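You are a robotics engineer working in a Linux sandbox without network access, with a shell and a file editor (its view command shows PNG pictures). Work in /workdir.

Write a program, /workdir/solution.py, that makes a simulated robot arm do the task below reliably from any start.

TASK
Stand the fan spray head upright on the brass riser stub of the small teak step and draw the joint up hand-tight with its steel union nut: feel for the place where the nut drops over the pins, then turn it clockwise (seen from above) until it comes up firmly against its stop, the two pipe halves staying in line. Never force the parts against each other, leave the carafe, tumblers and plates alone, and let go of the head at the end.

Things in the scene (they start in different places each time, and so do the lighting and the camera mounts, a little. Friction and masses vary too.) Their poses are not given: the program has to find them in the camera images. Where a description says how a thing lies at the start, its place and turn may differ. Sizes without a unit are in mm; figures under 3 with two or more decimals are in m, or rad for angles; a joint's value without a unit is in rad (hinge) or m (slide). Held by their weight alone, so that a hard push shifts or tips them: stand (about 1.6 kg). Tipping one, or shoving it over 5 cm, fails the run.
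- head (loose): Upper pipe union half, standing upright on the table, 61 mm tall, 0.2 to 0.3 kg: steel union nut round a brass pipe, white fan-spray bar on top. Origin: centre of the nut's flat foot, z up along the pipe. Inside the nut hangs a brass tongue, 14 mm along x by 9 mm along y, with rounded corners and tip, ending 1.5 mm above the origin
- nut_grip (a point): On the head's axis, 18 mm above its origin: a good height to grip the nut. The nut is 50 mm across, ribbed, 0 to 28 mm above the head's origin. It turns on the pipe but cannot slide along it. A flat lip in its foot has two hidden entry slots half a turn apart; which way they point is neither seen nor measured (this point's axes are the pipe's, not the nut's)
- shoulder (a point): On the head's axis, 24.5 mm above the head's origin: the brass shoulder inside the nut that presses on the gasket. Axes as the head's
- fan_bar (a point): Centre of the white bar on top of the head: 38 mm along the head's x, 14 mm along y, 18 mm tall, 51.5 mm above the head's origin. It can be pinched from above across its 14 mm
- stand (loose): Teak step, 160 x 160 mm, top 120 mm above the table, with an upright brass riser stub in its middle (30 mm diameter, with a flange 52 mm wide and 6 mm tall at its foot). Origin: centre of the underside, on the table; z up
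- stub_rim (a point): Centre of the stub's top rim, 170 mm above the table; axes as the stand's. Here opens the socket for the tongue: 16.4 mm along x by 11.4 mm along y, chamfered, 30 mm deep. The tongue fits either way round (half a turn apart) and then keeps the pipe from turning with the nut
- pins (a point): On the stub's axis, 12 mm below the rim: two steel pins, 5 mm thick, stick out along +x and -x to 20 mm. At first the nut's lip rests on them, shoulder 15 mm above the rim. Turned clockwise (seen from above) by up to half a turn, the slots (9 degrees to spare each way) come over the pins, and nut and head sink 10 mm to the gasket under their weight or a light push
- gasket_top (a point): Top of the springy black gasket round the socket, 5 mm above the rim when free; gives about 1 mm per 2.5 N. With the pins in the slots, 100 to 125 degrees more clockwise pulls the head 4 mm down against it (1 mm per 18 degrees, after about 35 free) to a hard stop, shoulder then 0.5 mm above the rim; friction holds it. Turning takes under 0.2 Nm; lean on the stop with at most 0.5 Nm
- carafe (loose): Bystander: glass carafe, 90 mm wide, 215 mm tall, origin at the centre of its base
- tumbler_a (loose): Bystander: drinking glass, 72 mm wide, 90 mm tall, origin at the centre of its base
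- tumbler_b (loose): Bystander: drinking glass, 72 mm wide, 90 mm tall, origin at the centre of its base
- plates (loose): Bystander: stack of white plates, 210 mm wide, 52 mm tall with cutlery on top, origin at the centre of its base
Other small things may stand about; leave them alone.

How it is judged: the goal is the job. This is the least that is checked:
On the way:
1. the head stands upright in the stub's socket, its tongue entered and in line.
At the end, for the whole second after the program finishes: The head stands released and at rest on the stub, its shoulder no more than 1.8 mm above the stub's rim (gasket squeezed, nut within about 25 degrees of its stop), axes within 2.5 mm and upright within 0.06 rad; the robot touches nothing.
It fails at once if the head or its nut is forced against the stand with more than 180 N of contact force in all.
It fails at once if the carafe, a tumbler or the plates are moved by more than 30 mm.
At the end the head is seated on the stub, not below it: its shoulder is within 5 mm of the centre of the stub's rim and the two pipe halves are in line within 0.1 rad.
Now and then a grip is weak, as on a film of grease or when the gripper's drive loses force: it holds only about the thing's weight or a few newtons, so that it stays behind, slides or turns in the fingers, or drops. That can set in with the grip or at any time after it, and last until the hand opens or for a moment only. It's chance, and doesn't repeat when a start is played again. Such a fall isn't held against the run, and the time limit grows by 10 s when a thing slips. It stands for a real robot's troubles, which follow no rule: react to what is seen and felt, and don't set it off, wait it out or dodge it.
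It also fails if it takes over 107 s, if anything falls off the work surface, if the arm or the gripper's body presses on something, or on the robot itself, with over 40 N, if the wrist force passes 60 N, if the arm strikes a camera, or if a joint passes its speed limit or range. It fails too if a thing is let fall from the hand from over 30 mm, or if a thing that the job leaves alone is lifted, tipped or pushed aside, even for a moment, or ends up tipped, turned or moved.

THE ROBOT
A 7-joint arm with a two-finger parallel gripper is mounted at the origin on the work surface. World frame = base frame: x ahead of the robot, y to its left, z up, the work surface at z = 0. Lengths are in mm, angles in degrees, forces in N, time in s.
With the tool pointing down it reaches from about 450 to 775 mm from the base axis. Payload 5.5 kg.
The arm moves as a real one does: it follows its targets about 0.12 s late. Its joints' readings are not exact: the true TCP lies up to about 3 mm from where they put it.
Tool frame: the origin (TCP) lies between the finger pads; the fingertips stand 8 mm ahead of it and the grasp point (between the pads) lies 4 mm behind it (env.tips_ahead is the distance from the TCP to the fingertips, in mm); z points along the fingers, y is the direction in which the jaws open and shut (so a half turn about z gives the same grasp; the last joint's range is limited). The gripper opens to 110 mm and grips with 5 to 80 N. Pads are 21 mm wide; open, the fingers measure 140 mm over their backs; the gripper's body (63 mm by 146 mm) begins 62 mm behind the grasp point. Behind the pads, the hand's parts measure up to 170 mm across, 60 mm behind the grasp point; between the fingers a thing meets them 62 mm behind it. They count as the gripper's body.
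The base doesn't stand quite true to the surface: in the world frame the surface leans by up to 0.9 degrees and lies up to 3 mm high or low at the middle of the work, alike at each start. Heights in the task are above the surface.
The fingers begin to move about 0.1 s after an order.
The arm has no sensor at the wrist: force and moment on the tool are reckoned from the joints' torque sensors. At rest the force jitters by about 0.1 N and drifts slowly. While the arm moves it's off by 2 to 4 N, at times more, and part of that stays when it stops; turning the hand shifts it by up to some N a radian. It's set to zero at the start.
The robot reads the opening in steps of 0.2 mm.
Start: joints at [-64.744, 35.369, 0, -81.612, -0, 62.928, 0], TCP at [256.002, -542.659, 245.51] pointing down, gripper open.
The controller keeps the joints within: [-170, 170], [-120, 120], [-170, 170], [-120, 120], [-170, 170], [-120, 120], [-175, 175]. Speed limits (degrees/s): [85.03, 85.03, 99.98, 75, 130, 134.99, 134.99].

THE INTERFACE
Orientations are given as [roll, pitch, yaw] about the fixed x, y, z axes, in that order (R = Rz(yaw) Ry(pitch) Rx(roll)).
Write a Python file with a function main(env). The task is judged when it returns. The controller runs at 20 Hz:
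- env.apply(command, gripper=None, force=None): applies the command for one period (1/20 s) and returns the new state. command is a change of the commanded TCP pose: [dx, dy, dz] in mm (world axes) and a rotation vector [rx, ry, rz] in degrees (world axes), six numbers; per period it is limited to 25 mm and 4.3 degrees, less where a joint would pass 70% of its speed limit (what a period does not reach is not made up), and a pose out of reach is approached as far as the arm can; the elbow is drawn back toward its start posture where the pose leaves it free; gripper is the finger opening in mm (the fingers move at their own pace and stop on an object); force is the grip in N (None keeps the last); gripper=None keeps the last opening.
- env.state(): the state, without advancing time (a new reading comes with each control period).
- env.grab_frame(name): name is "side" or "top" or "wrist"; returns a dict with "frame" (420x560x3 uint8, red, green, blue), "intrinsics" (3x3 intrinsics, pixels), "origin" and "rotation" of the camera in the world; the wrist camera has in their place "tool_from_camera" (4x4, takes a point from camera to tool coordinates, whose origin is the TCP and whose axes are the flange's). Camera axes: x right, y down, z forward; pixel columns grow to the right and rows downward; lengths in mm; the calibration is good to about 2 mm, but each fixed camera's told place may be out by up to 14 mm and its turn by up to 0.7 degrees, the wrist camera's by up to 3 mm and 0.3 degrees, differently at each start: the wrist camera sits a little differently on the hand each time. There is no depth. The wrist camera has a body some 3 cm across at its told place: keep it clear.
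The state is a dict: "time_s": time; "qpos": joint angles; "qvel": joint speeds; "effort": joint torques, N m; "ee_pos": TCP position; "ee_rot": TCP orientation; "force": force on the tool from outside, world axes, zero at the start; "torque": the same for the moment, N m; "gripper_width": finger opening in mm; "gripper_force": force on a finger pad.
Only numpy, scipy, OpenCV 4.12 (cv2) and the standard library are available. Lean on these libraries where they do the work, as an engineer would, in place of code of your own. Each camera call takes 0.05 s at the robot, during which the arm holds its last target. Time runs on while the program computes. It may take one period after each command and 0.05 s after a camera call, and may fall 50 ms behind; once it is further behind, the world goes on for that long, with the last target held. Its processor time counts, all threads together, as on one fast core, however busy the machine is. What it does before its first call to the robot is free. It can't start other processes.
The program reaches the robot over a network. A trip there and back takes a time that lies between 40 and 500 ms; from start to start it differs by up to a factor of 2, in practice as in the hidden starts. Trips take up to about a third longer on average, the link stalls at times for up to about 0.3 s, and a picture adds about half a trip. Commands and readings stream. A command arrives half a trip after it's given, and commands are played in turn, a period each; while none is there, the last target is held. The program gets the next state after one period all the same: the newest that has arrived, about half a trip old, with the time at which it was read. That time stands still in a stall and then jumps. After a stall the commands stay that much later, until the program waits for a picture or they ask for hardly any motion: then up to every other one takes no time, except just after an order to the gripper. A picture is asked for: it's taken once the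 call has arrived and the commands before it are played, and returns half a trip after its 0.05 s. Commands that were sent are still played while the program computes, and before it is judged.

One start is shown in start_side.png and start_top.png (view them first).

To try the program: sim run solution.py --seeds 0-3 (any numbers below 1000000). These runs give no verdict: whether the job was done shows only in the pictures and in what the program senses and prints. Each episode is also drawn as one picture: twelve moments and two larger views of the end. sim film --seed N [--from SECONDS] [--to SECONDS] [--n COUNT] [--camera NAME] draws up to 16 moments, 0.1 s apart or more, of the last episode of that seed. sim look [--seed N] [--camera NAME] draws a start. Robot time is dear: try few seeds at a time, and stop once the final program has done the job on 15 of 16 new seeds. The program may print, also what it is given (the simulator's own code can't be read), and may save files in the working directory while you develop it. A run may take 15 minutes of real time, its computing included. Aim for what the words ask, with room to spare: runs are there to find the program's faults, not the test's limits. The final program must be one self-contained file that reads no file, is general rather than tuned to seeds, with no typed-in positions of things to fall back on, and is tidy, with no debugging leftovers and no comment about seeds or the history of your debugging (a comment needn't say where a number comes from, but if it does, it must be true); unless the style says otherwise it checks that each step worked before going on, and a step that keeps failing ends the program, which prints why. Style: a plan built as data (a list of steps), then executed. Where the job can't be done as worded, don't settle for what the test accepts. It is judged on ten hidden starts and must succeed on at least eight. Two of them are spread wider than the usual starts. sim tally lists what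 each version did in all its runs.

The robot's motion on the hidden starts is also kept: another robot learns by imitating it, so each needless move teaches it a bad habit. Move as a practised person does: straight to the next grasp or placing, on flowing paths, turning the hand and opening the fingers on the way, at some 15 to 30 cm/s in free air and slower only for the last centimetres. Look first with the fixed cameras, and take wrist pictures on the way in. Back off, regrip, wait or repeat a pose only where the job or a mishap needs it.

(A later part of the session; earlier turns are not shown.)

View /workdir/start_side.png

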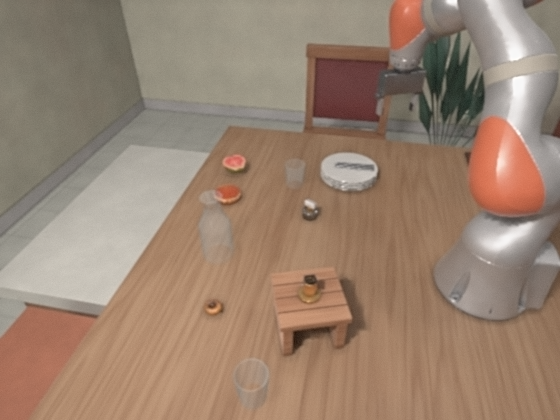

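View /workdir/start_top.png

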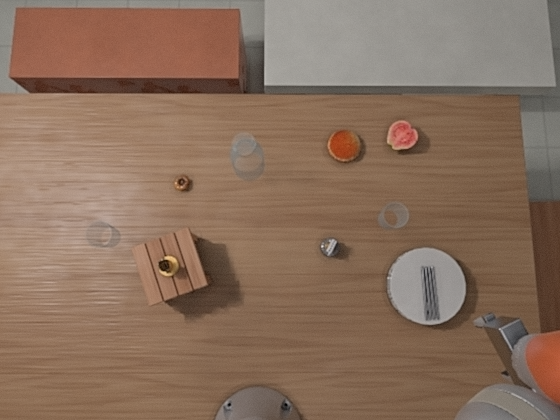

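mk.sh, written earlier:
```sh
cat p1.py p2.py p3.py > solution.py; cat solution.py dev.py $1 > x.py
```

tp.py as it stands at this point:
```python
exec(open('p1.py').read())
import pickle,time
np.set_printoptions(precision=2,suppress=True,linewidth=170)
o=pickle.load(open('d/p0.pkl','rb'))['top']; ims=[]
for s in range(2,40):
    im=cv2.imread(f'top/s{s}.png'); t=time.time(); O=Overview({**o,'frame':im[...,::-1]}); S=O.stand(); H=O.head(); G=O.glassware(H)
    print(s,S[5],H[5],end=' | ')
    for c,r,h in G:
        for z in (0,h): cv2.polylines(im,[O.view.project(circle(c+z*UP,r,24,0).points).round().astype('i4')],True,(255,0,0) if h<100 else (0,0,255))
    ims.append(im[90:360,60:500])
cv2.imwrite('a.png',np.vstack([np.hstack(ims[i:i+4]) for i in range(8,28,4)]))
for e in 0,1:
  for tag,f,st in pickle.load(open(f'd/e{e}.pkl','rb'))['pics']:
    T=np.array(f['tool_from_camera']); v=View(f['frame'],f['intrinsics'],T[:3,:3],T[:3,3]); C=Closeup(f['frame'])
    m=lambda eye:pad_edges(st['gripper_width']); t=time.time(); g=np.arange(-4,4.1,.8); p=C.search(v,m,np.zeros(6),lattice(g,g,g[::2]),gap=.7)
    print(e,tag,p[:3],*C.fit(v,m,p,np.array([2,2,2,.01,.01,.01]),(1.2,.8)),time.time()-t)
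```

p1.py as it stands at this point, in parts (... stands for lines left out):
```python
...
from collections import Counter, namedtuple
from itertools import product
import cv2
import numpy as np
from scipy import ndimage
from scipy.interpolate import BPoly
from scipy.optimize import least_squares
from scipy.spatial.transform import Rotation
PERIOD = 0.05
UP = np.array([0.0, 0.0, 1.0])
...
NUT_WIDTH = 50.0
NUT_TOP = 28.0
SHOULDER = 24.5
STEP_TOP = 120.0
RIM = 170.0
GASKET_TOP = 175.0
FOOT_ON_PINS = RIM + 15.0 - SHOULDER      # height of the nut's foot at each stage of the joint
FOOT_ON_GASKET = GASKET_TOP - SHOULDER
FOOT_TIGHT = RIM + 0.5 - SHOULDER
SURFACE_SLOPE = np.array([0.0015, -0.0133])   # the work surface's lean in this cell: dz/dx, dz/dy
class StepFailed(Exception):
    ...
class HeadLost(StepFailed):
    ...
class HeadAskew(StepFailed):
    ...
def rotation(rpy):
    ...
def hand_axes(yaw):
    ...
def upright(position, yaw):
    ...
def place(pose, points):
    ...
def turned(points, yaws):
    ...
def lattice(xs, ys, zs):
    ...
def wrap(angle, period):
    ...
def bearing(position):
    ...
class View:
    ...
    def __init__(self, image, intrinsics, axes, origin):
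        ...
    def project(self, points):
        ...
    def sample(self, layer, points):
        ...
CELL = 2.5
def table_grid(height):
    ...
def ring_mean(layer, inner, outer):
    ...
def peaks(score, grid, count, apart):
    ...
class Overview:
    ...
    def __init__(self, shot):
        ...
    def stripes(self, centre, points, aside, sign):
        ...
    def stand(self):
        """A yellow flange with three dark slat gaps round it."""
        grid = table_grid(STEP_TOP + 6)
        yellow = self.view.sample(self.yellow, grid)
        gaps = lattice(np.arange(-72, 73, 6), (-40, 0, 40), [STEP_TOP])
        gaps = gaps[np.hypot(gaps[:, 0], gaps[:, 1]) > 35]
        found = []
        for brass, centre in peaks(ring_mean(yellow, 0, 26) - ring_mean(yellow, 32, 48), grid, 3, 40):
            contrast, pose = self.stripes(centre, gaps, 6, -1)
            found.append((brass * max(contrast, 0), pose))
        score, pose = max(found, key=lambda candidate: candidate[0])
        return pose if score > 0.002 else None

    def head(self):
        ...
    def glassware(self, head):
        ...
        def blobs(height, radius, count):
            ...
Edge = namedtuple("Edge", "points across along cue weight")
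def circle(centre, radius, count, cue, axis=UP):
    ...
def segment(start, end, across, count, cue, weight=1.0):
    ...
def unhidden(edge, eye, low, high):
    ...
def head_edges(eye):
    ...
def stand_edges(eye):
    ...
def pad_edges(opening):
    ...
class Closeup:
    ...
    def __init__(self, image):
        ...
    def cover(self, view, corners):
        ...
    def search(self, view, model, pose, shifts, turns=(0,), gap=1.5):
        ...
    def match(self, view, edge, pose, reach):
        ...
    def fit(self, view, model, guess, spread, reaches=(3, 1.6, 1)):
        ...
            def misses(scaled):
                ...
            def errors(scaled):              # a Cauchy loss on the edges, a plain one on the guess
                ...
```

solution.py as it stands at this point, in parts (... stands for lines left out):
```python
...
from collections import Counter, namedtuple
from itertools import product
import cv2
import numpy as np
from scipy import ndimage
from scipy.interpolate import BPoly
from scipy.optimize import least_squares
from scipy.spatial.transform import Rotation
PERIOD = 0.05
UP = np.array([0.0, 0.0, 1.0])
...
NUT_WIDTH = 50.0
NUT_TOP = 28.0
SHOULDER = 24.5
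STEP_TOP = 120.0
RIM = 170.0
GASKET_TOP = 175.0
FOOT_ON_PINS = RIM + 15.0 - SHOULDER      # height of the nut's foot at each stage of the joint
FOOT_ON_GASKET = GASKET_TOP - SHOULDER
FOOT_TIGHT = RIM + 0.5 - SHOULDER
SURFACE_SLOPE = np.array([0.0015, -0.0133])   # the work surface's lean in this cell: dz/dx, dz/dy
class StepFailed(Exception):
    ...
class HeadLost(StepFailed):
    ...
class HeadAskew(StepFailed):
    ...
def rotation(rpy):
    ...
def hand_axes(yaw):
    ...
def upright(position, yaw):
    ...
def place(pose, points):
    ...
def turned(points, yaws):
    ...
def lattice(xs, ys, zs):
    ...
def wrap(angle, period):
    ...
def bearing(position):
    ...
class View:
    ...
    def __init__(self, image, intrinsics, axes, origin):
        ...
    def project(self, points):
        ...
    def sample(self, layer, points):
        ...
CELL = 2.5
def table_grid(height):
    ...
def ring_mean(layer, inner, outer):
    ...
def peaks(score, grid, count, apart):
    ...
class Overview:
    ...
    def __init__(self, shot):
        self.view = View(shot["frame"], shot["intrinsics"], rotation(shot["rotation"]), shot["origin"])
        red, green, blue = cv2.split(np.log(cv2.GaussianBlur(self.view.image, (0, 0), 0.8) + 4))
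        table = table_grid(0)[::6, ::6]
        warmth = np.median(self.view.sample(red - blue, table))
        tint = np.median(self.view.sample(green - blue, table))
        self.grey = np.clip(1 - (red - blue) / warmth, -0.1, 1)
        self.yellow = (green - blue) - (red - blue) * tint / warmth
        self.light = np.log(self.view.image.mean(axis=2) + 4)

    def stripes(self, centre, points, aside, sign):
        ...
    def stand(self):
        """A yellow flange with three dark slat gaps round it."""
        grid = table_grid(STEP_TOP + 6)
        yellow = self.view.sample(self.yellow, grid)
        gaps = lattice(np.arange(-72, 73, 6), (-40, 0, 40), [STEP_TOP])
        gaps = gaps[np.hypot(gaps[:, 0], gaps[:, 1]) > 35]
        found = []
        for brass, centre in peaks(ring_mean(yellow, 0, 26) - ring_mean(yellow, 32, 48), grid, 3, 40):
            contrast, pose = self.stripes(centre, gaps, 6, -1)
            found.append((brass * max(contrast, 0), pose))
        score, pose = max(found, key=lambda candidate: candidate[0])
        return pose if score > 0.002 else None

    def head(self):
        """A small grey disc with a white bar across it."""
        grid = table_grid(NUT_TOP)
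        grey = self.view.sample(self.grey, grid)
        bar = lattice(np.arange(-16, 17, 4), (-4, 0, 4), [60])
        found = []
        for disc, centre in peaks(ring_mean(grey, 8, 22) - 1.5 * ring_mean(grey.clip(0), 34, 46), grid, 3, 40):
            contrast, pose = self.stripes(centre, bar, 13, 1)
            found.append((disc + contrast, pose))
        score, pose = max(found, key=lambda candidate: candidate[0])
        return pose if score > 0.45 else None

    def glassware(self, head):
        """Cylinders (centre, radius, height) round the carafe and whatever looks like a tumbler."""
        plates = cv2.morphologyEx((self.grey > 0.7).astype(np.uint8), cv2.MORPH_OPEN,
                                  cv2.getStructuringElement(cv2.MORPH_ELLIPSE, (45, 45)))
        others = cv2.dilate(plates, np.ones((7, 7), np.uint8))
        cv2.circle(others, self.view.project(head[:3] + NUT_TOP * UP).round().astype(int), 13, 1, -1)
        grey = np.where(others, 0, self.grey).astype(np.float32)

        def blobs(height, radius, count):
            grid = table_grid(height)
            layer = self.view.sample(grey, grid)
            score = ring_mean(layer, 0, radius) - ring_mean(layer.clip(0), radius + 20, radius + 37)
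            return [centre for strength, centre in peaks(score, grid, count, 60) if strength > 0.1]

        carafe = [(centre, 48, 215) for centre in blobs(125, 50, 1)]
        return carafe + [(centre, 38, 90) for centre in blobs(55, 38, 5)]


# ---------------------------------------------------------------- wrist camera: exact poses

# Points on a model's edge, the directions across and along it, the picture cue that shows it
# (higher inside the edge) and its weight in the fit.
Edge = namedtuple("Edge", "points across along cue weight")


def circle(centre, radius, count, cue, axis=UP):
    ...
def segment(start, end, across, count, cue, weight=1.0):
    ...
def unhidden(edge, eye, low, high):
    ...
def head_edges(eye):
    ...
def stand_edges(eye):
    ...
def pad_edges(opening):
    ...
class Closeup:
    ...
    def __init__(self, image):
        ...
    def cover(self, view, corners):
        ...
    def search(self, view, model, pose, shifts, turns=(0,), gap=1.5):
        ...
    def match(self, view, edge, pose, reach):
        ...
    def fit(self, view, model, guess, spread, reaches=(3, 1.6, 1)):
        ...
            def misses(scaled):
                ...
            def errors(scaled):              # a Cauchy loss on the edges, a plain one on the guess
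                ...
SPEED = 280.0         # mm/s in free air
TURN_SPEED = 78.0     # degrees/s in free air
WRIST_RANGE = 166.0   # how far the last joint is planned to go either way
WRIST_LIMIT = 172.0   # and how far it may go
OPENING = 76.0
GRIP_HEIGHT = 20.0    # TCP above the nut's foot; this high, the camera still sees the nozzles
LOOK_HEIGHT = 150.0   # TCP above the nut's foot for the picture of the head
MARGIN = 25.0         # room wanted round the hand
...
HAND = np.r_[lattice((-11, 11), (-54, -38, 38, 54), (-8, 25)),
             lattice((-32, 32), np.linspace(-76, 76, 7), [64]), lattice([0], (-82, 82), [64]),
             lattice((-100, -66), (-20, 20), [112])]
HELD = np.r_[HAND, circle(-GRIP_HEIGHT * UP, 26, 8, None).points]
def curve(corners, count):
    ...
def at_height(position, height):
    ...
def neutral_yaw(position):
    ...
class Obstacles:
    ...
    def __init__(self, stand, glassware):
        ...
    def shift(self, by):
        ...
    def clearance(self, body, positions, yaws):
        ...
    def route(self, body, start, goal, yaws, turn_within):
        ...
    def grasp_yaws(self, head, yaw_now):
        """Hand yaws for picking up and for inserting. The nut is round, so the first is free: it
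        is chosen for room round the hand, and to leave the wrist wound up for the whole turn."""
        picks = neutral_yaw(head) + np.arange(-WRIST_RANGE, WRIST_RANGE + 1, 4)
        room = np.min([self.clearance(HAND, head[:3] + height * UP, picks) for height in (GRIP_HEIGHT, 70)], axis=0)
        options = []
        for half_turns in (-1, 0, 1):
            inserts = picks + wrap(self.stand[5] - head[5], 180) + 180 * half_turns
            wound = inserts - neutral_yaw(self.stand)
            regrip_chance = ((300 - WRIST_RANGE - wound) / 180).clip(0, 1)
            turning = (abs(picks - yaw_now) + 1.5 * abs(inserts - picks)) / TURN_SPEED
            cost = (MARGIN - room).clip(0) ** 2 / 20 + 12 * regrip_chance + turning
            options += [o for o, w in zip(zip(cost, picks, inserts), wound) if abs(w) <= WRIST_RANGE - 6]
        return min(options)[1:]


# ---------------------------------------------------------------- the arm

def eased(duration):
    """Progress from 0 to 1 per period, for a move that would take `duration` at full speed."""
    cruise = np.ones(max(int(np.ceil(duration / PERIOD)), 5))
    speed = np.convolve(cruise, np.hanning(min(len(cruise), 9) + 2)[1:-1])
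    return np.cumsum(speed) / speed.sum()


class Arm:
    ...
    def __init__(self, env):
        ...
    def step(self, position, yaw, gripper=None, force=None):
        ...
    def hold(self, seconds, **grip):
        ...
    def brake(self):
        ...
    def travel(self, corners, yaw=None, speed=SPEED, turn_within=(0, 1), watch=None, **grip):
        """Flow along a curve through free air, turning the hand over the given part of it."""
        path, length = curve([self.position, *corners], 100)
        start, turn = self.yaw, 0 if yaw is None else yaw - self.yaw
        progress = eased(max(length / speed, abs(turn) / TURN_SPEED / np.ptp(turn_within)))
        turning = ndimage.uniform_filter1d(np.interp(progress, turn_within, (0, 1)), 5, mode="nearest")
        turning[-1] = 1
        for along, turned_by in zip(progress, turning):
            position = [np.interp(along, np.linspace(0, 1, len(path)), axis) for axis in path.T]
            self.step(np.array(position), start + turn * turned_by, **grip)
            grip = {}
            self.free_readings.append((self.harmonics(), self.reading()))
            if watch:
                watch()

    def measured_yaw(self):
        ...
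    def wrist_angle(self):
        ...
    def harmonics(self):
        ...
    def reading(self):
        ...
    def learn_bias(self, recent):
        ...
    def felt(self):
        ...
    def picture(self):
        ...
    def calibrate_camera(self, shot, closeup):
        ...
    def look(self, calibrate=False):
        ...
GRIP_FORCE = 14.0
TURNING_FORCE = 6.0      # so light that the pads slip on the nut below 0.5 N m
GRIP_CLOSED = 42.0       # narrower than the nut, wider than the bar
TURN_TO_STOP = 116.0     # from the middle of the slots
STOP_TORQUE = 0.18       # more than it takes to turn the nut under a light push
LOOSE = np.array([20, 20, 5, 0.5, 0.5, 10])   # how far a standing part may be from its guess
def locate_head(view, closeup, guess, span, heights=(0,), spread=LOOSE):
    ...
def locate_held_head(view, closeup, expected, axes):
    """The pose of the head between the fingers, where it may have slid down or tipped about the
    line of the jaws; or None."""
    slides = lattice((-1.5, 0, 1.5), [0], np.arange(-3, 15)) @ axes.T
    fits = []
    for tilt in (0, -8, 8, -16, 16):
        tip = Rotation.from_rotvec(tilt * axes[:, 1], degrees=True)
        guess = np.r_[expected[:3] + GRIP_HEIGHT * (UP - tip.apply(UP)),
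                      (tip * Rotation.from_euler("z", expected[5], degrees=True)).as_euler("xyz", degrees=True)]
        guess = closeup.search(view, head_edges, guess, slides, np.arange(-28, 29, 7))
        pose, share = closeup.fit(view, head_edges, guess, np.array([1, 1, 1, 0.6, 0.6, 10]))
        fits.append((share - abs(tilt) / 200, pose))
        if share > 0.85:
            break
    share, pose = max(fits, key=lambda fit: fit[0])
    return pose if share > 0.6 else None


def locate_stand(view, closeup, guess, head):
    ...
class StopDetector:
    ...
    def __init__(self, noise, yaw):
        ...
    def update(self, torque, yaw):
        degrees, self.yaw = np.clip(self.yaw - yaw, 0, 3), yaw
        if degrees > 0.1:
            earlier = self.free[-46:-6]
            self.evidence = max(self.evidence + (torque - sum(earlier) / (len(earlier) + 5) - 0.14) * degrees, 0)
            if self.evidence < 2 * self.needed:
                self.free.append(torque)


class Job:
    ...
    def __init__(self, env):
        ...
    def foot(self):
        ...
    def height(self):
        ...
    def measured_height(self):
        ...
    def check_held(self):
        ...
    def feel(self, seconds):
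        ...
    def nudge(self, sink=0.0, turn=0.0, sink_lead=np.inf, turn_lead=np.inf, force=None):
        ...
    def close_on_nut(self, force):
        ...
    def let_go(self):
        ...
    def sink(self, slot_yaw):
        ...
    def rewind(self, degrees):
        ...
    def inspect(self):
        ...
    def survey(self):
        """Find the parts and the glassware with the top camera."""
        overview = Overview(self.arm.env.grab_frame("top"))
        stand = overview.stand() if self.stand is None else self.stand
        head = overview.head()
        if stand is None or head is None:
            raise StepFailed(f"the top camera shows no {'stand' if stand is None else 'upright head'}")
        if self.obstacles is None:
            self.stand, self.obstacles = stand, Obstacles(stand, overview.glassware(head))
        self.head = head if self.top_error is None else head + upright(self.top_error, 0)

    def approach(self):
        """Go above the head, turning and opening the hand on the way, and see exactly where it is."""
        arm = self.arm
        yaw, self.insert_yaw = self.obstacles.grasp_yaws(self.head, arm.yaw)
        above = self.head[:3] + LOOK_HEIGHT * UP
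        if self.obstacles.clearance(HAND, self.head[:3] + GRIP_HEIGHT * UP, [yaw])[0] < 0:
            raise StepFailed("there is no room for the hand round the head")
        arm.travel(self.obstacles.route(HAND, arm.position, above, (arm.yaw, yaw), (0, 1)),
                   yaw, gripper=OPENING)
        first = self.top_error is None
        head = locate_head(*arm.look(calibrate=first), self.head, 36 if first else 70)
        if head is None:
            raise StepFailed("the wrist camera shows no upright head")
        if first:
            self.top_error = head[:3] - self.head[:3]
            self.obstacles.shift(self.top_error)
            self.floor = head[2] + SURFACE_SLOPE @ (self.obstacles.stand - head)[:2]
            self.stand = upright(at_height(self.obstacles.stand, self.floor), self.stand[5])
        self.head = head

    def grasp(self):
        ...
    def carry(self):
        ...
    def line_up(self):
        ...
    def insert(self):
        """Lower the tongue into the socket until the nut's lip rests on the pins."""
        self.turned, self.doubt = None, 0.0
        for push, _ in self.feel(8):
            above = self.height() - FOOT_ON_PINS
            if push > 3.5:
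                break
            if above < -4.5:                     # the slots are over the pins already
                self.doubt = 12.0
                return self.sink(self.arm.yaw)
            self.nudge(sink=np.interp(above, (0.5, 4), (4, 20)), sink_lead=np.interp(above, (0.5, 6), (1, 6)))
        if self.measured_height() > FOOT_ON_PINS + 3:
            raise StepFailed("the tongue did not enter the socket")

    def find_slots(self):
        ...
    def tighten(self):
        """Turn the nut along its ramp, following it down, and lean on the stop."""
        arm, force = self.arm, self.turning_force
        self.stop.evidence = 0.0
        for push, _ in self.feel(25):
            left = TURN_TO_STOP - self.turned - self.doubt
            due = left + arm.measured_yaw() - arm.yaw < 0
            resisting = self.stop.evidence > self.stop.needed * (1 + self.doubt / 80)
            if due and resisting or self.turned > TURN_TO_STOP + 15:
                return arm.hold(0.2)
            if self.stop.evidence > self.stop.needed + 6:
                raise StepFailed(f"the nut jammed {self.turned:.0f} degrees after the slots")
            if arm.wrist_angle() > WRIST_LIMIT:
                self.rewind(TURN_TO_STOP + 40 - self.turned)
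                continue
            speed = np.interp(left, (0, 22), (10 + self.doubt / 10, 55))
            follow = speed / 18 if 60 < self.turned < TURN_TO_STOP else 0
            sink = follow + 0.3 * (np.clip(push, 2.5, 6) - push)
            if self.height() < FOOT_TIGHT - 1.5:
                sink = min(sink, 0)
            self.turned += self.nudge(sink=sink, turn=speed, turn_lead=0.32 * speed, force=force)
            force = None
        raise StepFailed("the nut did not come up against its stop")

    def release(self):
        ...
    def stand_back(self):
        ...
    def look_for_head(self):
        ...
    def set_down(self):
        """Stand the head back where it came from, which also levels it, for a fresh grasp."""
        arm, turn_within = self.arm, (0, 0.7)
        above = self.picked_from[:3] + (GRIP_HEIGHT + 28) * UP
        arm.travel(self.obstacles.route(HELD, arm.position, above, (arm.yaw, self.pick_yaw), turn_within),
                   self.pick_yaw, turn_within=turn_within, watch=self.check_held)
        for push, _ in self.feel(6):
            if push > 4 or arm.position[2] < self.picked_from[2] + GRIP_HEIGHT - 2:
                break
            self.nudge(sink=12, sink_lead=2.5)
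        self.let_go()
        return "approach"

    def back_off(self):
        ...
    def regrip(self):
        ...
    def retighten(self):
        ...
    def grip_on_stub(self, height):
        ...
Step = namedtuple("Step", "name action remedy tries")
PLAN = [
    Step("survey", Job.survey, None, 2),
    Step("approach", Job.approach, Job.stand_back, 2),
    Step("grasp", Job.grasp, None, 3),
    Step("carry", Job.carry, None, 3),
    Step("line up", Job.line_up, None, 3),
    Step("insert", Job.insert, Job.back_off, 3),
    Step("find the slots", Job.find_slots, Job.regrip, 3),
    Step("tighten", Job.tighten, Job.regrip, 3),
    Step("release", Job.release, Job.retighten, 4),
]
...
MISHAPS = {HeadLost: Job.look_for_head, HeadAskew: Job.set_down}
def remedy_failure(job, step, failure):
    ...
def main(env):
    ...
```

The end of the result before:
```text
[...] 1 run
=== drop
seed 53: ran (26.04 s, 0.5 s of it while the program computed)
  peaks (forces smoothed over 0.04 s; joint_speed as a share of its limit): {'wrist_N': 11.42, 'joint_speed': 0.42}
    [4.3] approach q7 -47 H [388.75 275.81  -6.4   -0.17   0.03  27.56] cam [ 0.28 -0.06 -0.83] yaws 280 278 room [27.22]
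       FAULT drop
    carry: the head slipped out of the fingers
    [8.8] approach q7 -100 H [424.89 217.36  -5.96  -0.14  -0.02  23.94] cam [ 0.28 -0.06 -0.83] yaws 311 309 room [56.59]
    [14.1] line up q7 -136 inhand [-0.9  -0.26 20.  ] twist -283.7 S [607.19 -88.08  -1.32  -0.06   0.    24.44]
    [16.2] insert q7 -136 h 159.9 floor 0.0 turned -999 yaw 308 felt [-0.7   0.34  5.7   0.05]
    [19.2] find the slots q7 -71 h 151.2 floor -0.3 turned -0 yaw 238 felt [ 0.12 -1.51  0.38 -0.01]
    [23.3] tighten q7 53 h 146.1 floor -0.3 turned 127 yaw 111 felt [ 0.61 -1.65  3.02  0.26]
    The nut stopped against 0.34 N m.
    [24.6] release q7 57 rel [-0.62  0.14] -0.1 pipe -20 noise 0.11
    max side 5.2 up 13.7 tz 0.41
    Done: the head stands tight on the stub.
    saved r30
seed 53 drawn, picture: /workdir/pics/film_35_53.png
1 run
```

```bash
cd /workdir; python3 - <<'E'
s=open('p1.py').read()
s=s.replace("        self.grey = np.clip(1 - (red - blue) / warmth, -0.1, 1)\n","        self.vivid = (red - blue) / warmth - 1\n        self.grey = np.clip(-self.vivid, -0.1, 1)\n")
a=s.index("    def glassware(");b=s.index("# ---------------------------------------------------------------- wrist camera")
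s=s[:a]+'''    def patches(self, mask, width, height):
        """Cylinders round the patches of a mask that are at least so many pixels wide."""
        disc = cv2.getStructuringElement(cv2.MORPH_ELLIPSE, (width, width))
        mask = cv2.morphologyEx(mask.astype(np.uint8), cv2.MORPH_OPEN, disc)
        grid = table_grid(height / 2)
        outlines, _ = cv2.findContours(self.view.sample(mask, grid), cv2.RETR_EXTERNAL, cv2.CHAIN_APPROX_SIMPLE)
        circles = [cv2.minEnclosingCircle(outline) for outline in outlines]
        return mask, [(grid[0, 0] * [1, 1, 0] + CELL * np.array([row, column, 0]), CELL * radius + 4, height)
                      for (column, row), radius in circles if CELL * radius < 130]

    def bystanders(self, head):
        """Cylinders (centre, radius, height) round the plates, small colourful things and glassware."""
        _, small = self.patches(ndimage.binary_fill_holes(self.vivid > 0.4), 9, 50)
        white, plates = self.patches(self.grey > 0.7, 45, 62)
        known = cv2.dilate(white, np.ones((7, 7), np.uint8))
        cv2.circle(known, self.view.project(head[:3] + NUT_TOP * UP).round().astype(int), 13, 1, -1)
        grey = np.where(known, 0, self.grey).astype(np.float32)

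        def glass(seen_at, radius, height, count):
            grid = table_grid(seen_at)
            layer = self.view.sample(grey, grid)
            score = ring_mean(layer, 0, radius) - ring_mean(layer.clip(0), radius + 20, radius + 37)
            return [(centre, radius, height) for strength, centre in peaks(score, grid, count, 60) if strength > 0.1]

        return small + plates + glass(125, 48, 215, 1) + glass(55, 38, 90, 5)


'''+s[b:]
open('p1.py','w').write(s)
s=open('p2.py').read()
s=s.replace("glassware","bystanders")
s=s.replace('''def eased(duration):''','''def elbow_angle(positions):
    """The bend of the elbow with the hand pointing down at each position."""
    span = np.linalg.norm(positions + (WRIST_TO_TCP - SHOULDER_HEIGHT) * UP, axis=1)
    cosine = (span ** 2 - UPPER_ARM ** 2 - FOREARM ** 2) / (2 * UPPER_ARM * FOREARM)
    return np.degrees(np.arccos(cosine.clip(-1, 1)))


def eased(duration):''').replace('''the arm

def elbow''','''the arm

SHOULDER_HEIGHT, UPPER_ARM, FOREARM, WRIST_TO_TCP = 360.0, 420.0, 400.0, 275.5
ELBOW_SPEED = 44.0    # degrees/s; the controller cuts commands short not far above this


def elbow''')
s=s.replace('''        progress = eased(max(length / speed, abs(turn) / TURN_SPEED / np.ptp(turn_within)))
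        turning = ndimage.uniform_filter1d(np.interp(progress, turn_within, (0, 1)), 5, mode="nearest")
''','''        marks = np.linspace(0, 1, len(path))
        turn_share = np.interp(marks, turn_within, (0, 1))
        needs = np.maximum(abs(np.diff(elbow_angle(path))) / ELBOW_SPEED, abs(turn) * np.diff(turn_share) / TURN_SPEED)
        needs = ndimage.maximum_filter1d(needs.clip(max(length, 1) / speed / len(needs)), 11)
        clock = np.r_[0, np.cumsum(ndimage.uniform_filter1d(needs, 11))]
        progress = np.interp(eased(clock[-1]), clock / clock[-1], marks)
        turning = ndimage.uniform_filter1d(np.interp(progress, marks, turn_share), 5, mode="nearest")
''').replace("np.interp(along, np.linspace(0, 1, len(path)), axis)","np.interp(along, marks, axis)").replace("12 * regrip_chance","7 * regrip_chance")
open('p2.py','w').write(s)
s=open('p3.py').read()
s=s.replace("overview.glassware","overview.bystanders").replace("Find the parts and the glassware","Find the parts and the bystanders")
s=s.replace('''        if self.obstacles.clearance(HAND, self.head[:3] + GRIP_HEIGHT * UP, [yaw])[0] < 0:
            raise StepFailed("there is no room for the hand round the head")''','''        if Obstacles(self.stand, []).clearance(HAND, self.head[:3] + GRIP_HEIGHT * UP, [yaw])[0] < 0:
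            raise StepFailed("the stand leaves no room for the hand round the head")''')
s=s.replace("self.free[-46:-6]","self.free[-54:-12]").replace("self.doubt / 80","self.doubt / 200").replace("if share > 0.85:","if share > 0.8:")
s=s.replace("(GRIP_HEIGHT + 28) * UP","(GRIP_HEIGHT + 22) * UP").replace("self.nudge(sink=12, sink_lead=2.5)","self.nudge(sink=8, sink_lead=1.6)").replace("for push, _ in self.feel(6):","for push, _ in self.feel(8):")
open('p3.py','w').write(s)
E
sh mk.sh; for s in $(seq 100 159); do f=$(sim look --seed $s --camera top | awk '{print $2}'); cp $f top/s$s.png; done
cat > tp.py <<'E'
src=open('solution.py').read().replace("        score, pose = max(found, key=lambda candidate: candidate[0])\n","        score, pose = max(found, key=lambda candidate: candidate[0]); SC.append(sorted([f[0] for f in found])[::-1][:2])\n")
SC=[]; exec(src)
import pickle,time
np.set_printoptions(precision=3,suppress=True,linewidth=170)
o=pickle.load(open('d/p0.pkl','rb'))['top']; ims=[]; rows=[]
for s in [*range(2,40),*range(100,160)]:
    im=cv2.imread(f'top/s{s}.png'); t=time.time(); O=Overview({**o,'frame':im[...,::-1]}); S=O.stand(); H=O.head(); G=O.bystanders(H); ob=Obstacles(S,G)
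    y,iy=ob.grasp_yaws(H,115.3); st=np.array([256,-542.7,245.5]); ab=H[:3]+150*UP; c=ob.route(HAND,st,ab,(115.3,y),(0,1)); t=time.time()-t
    p,l=curve([st,*c],60); c1=ob.clearance(HAND,p,np.linspace(115.3,y,60)).min()
    ax=hand_axes(iy); g=H[:3]+20*UP; be=S[:3]+233*UP+ax@[18,np.copysign(38,(g-S[:3])@ax[:,1]),0]; c=ob.route(HELD,g,be,(y,iy),(.25,1)); p2,l2=curve([g,*c],60)
    c2=ob.clearance(HELD,p2,np.interp(np.linspace(0,1,60),(.25,1),(y,iy))).min(); room=ob.clearance(HAND,g,[y])[0]
    rows.append([s,*SC[-2],*SC[-1],room,c1,c2,np.hypot(*p.T[:2]).min(),l/np.linalg.norm(ab-st),l2/np.linalg.norm(be-g),iy-neutral_yaw(S),abs(iy-y),np.hypot(*(S-H)[:2]),t])
    for c,r,h in G:
        for z in (0,h): cv2.polylines(im,[O.view.project(circle(c+z*UP,r,24,0).points).round().astype('i4')],True,(255,0,0) if h==90 else (0,0,255) if h>100 else (0,255,255))
    cv2.polylines(im,[O.view.project(g+lattice([0],(-82,82),[0])@hand_axes(y).T).round().astype('i4'),O.view.project(p*[1,1,0]).astype('i4'),O.view.project(p2*[1,1,0]).astype('i4')],False,(0,255,0))
    ims.append(im[90:360,60:500])
R=np.array(rows); print('seed st st2 hd hd2 room c_app c_carry rmin lapp lcarry wound carryturn dist t'); print(R.min(0)); print(np.median(R,0)); print(R.max(0)); print('st ratio',(R[:,2]/R[:,1]).max(),'hd gap',(R[:,3]-R[:,4]).min())
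k=np.argsort(R[:,5:8].min(1))[:12]; print(R[k][:,[0,5,6,7,11,13]]); print((R[:,11]<100).mean())
cv2.imwrite('a.png',np.vstack([np.hstack([ims[j] for j in k[i:i+4]]) for i in range(0,12,4)]))
E
python3 tp.py
```

View /workdir/a.png

```text
seed st st2 hd hd2 room c_app c_carry rmin lapp lcarry wound carryturn dist t
[  2.      0.015   0.      0.58    0.294  15.021  17.599  15.021 431.508   1.023   1.127  18.405   0.    130.524   0.125]
[110.5     0.035   0.002   1.169   0.416  66.421  58.15   37.078 497.407   1.047   1.176 134.13   27.    319.971   0.133]
[159.      0.077   0.004   1.358   0.689 163.966 161.64   37.963 591.511   1.097   1.706 157.651 166.    527.519   0.219]
st ratio 0.18730953483605 hd gap 0.23149579763412476
[[106.     15.021  26.111  15.021 130.725 130.524]
 [130.     18.201  17.599  16.542 154.976 188.279]
 [140.     23.541  23.541  17.365  45.273 257.034]
 [134.     24.377  19.795  24.377 149.34  216.001]
 [ 18.     20.886  52.     20.552 157.651 472.784]
 [151.     23.42   21.757  22.425 155.838 262.054]
 [145.     21.835  46.511  21.835 157.007 224.409]
 [ 31.     24.421  27.496  22.127  75.677 245.973]
 [ 25.     24.652  44.591  22.546  52.98  154.63 ]
 [ 28.     24.283  48.098  23.476  67.111 171.902]
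 [102.     23.653  48.66   23.649  34.958 151.246]
 [  2.     29.441  24.206  29.441 133.644 225.48 ]]
0.07142857142857142
```

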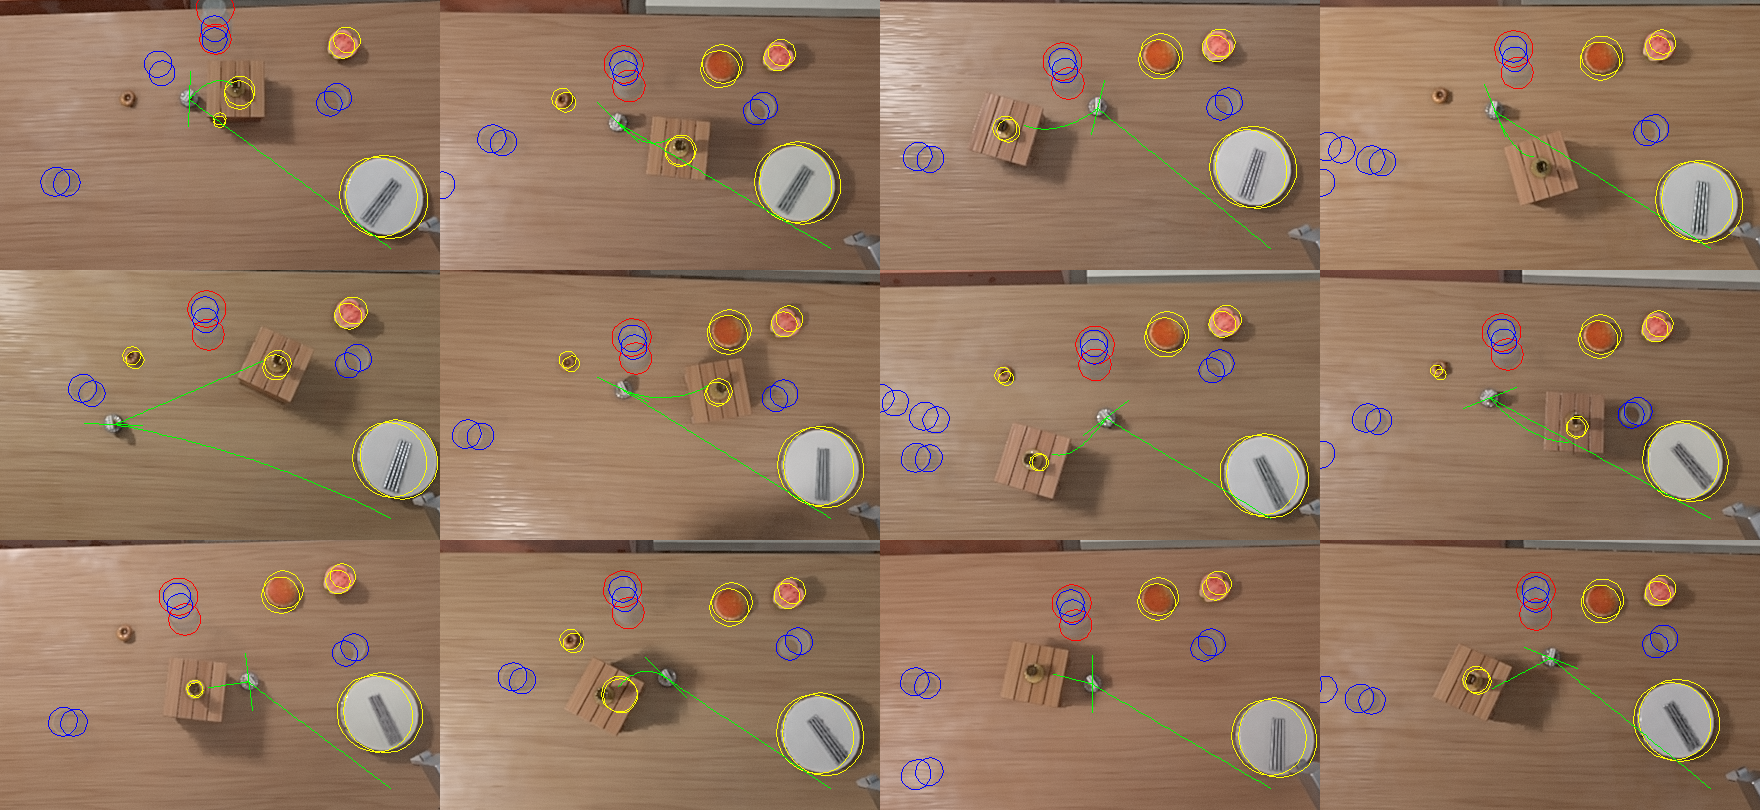

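```bash
cd /workdir; sed -i 's/self.vivid > 0.4), 9, 50)/self.vivid > 0.3), 8, 50)/; s/return pose if score > 0.002/return pose if score > 0.006/' p1.py; sh mk.sh
sed -i 's/^k=np.argsort.*/k=np.r_[np.argsort(R[:,3]-R[:,4])[:6],np.argsort(R[:,5])[:2],np.argsort(-np.hypot(*(np.array(CA)-np.median(CA,0)).T[:2]))[:4]]; print(R[k][:,[0,3,4,5]]); print(np.array(CA)[k])/; s/^    y,iy=ob/    CA.append([c for c,r,h in G if h>200][0]); y,iy=ob/; s/^SC=\[\];/SC=[]; CA=[];/' tp.py; python3 tp.py; sim run x.py --seeds 106,130,140,151 | grep -v -e printed
```

View /workdir/a.png

```text
seed st st2 hd hd2 room c_app c_carry rmin lapp lcarry wound carryturn dist t
[  2.      0.015   0.      0.58    0.294  15.021  17.599  15.021 431.508   1.023   1.127  18.405   0.    130.524   0.133]
[110.5     0.035   0.002   1.169   0.416  64.913  58.15   37.007 497.407   1.047   1.176 134.219  27.    319.971   0.142]
[159.      0.077   0.004   1.358   0.689 161.17  161.64   37.963 591.511   1.097   1.706 157.651 166.    527.519   0.167]
st ratio 0.18730953483605 hd gap 0.23149579763412476
[[158.      0.58    0.349  25.58 ]
 [ 31.      1.131   0.689  24.421]
 [ 27.      1.169   0.68   50.184]
 [115.      0.912   0.379  77.547]
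 [ 32.      0.937   0.402 108.174]
 [147.      1.099   0.523 101.366]
 [106.      1.162   0.374  15.021]
 [130.      1.215   0.508  18.201]
 [106.      1.162   0.374  15.021]
 [  6.      1.111   0.48  149.694]
 [149.      1.358   0.407 116.706]
 [132.      1.072   0.395  97.356]]
[[745.   -2.5   0. ]
 [737.5  30.    0. ]
 [775.  -67.5   0. ]
 [750.  -47.5   0. ]
 [835.    2.5   0. ]
 [772.5 -15.    0. ]
 [877.5 -55.    0. ]
 [732.5  25.    0. ]
 [877.5 -55.    0. ]
 [725.   55.    0. ]
 [777.5 -92.5   0. ]
 [785.   57.5   0. ]]
seed 106: ran (32.24 s, 0.97 s of it while the program computed)
  peaks (forces smoothed over 0.04 s; joint_speed as a share of its limit): {'wrist_N': 16.06, 'joint_speed': 0.47}
    [3.9] approach q7 -76 H [686.02  40.84  -3.33  -0.18  -0.31 -35.62] cam [-0.06  0.73  1.55] yaws 268 305 room [19.86]
       lowfit line up head_edges [726.16 -88.34 207.3   -0.16   0.14  16.36] 0.66
       lowfit line up head_edges [723.62 -86.24 203.16   6.54   4.16  13.85] 0.52
       lowfit line up head_edges [728.6  -89.6  211.51  -6.32  -4.45  20.23] 0.5
       lowfit line up head_edges [721.74 -83.63 197.61  13.46   8.39   8.18] 0.43
       lowfit line up head_edges [728.32 -93.98 215.24 -13.07  -8.87  -9.85] 0.43
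    [8.6] line up q7 -112 inhand [ 2.16 -0.36 23.96] twist -285.8 S [687.4  -94.58  -1.58  -0.05  -0.14  -2.35]
    [12.0] insert q7 -111 h 155.9 floor 0.0 turned -999 yaw 283 felt [-0.55 -1.28  9.97 -0.15]
    [13.6] find the slots q7 -93 h 151.3 floor -4.5 turned -0 yaw 265 felt [-0.98 -2.26  1.32  0.11]
    [18.1] tighten q7 26 h 146.7 floor -4.5 turned 124 yaw 141 felt [0.27 3.03 3.86 0.44]
    [19.5] release q7 29 rel [0.9  0.73] 5.0 pipe -20 noise 0.09
    max side 7.7 up 18.6 tz 0.44
    release: the nut is not tight: it held 0.28 N m, 5.0 mm above its seat
    [21.8] tighten q7 17 h 150.9 floor -4.5 turned 9 yaw 154 felt [-0.62  2.06  2.85  0.48]
    [23.3] release q7 18 rel [0.96 1.25] 5.5 pipe -26 noise 0.09
    max side 7.7 up 18.6 tz 0.56
    release: the nut is not tight: it held 0.36 N m, 5.5 mm above its seat
    [25.6] tighten q7 18 h 151.3 floor -4.5 turned 10 yaw 152 felt [-0.23  0.69  3.35  0.29]
    [27.0] release q7 19 rel [1.   1.86] 5.3 pipe -32 noise 0.09
    max side 7.7 up 18.6 tz 0.56
    release: the nut is not tight: it held 0.31 N m, 5.3 mm above its seat
    [29.4] tighten q7 16 h 150.7 floor -4.5 turned 8 yaw 155 felt [0.69 1.5  2.79 0.45]
    [30.8] release q7 18 rel [0.94 2.4 ] 4.9 pipe -36 noise 0.09
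    max side 7.7 up 18.6 tz 0.61
    release: the nut is not tight: it held 0.34 N m, 4.9 mm above its seat
    Giving up: 'release' failed 4 times.
    saved r34
seed 130: ran (18.78 s, 0.4 s of it while the program computed)
  peaks (forces smoothed over 0.04 s; joint_speed as a share of its limit): {'wrist_N': 11.17, 'joint_speed': 0.38}
    [3.9] approach q7 -115 H [625.87  56.7   -2.45  -0.29  -0.25 -15.65] cam [-1.63  3.01  0.22] yaws 316 326 room [22.15]
    [8.3] line up q7 -154 inhand [-0.81 -0.23 20.  ] twist -331.6 S [ 541.54 -118.03   -0.27    0.13   -0.21   -5.84]
    [10.3] insert q7 -156 h 160.1 floor 0.0 turned -999 yaw 326 felt [ 0.05 -0.58  5.92 -0.06]
    [12.2] find the slots q7 -128 h 151.3 floor -0.2 turned -0 yaw 293 felt [ 0.02  1.81  0.75 -0.03]
    [16.0] tighten q7 -10 h 146.3 floor -0.2 turned 124 yaw 169 felt [1.55 1.41 3.53 0.33]
    The nut stopped against 0.30 N m.
    [17.3] release q7 -6 rel [-0.45  0.34] -0.3 pipe -19 noise 0.11
    max side 4.7 up 13.7 tz 0.43
    Done: the head stands tight on the stub.
    saved r31
seed 140: ran (21.05 s, 0.41 s of it while the program computed)
  peaks (forces smoothed over 0.04 s; joint_speed as a share of its limit): {'wrist_N': 9.49, 'joint_speed': 0.52}
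       lowfit approach <lambda> [ 0.26  0.44 -1.29 -0.   -0.   -0.  ] 0.68
    [3.4] approach q7 97 H [652.44 -66.41  -2.2   -0.08  -0.34  -3.27] cam [-0.26 -0.44  1.29] yaws 77 241 room [24.8]
       lowfit line up stand_edges [576.33 180.3   -5.54   0.11  -0.21 -16.14] 0.76
    [9.4] line up q7 -38 inhand [-0.18 -0.05 20.  ] twist -80.0 S [576.33 180.3   -5.54   0.11  -0.21 -16.14]
    [11.1] insert q7 -42 h 160.4 floor 0.0 turned -999 yaw 244 felt [-1.15 -1.18  4.68  0.08]
    [14.3] find the slots q7 32 h 150.7 floor 0.1 turned -0 yaw 161 felt [-0.07 -0.29  1.61  0.15]
    [18.3] tighten q7 156 h 146.2 floor 0.1 turned 128 yaw 33 felt [ 0.39 -1.34  2.97  0.18]
    The nut stopped against 0.32 N m.
    [19.6] release q7 159 rel [ 0.34 -0.09] 0.7 pipe -20 noise 0.12
    max side 4.3 up 12.8 tz 0.32
    Done: the head stands tight on the stub.
    saved r32
seed 151: ran (21.29 s, 0.36 s of it while the program computed)
  peaks (forces smoothed over 0.04 s; joint_speed as a share of its limit): {'wrist_N': 9.67, 'joint_speed': 0.45}
    [4.1] approach q7 -130 H [617.96  55.59  -3.72  -0.43   0.2   28.07] cam [-1.04 -1.31  2.03] yaws 332 316 room [24.19]
    [9.1] line up q7 -153 inhand [-0.81 -0.34 20.  ] twist -304.2 S [ 609.5  -209.44   -0.2    -0.09   -0.     10.38]
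    [11.2] insert q7 -153 h 160.2 floor 0.0 turned -999 yaw 315 felt [-1.17 -0.41  5.4  -0.05]
    [13.8] find the slots q7 -101 h 151.6 floor -0.0 turned 0 yaw 258 felt [-0.39 -0.6   0.95 -0.05]
    [18.4] tighten q7 27 h 146.3 floor -0.0 turned 131 yaw 127 felt [ 0.41 -1.7   3.25  0.27]
    The nut stopped against 0.29 N m.
    [19.9] release q7 30 rel [-0.66  1.03] 0.1 pipe -19 noise 0.06
    max side 5.0 up 13.3 tz 0.27
    Done: the head stands tight on the stub.
    saved r33
seed 106 drawn, picture: /workdir/pics/film_39_106.png
seed 130 drawn, picture: /workdir/pics/film_39_130.png
seed 140 drawn, picture: /workdir/pics/film_39_140.png
seed 151 drawn, picture: /workdir/pics/film_39_151.png
4 run
```

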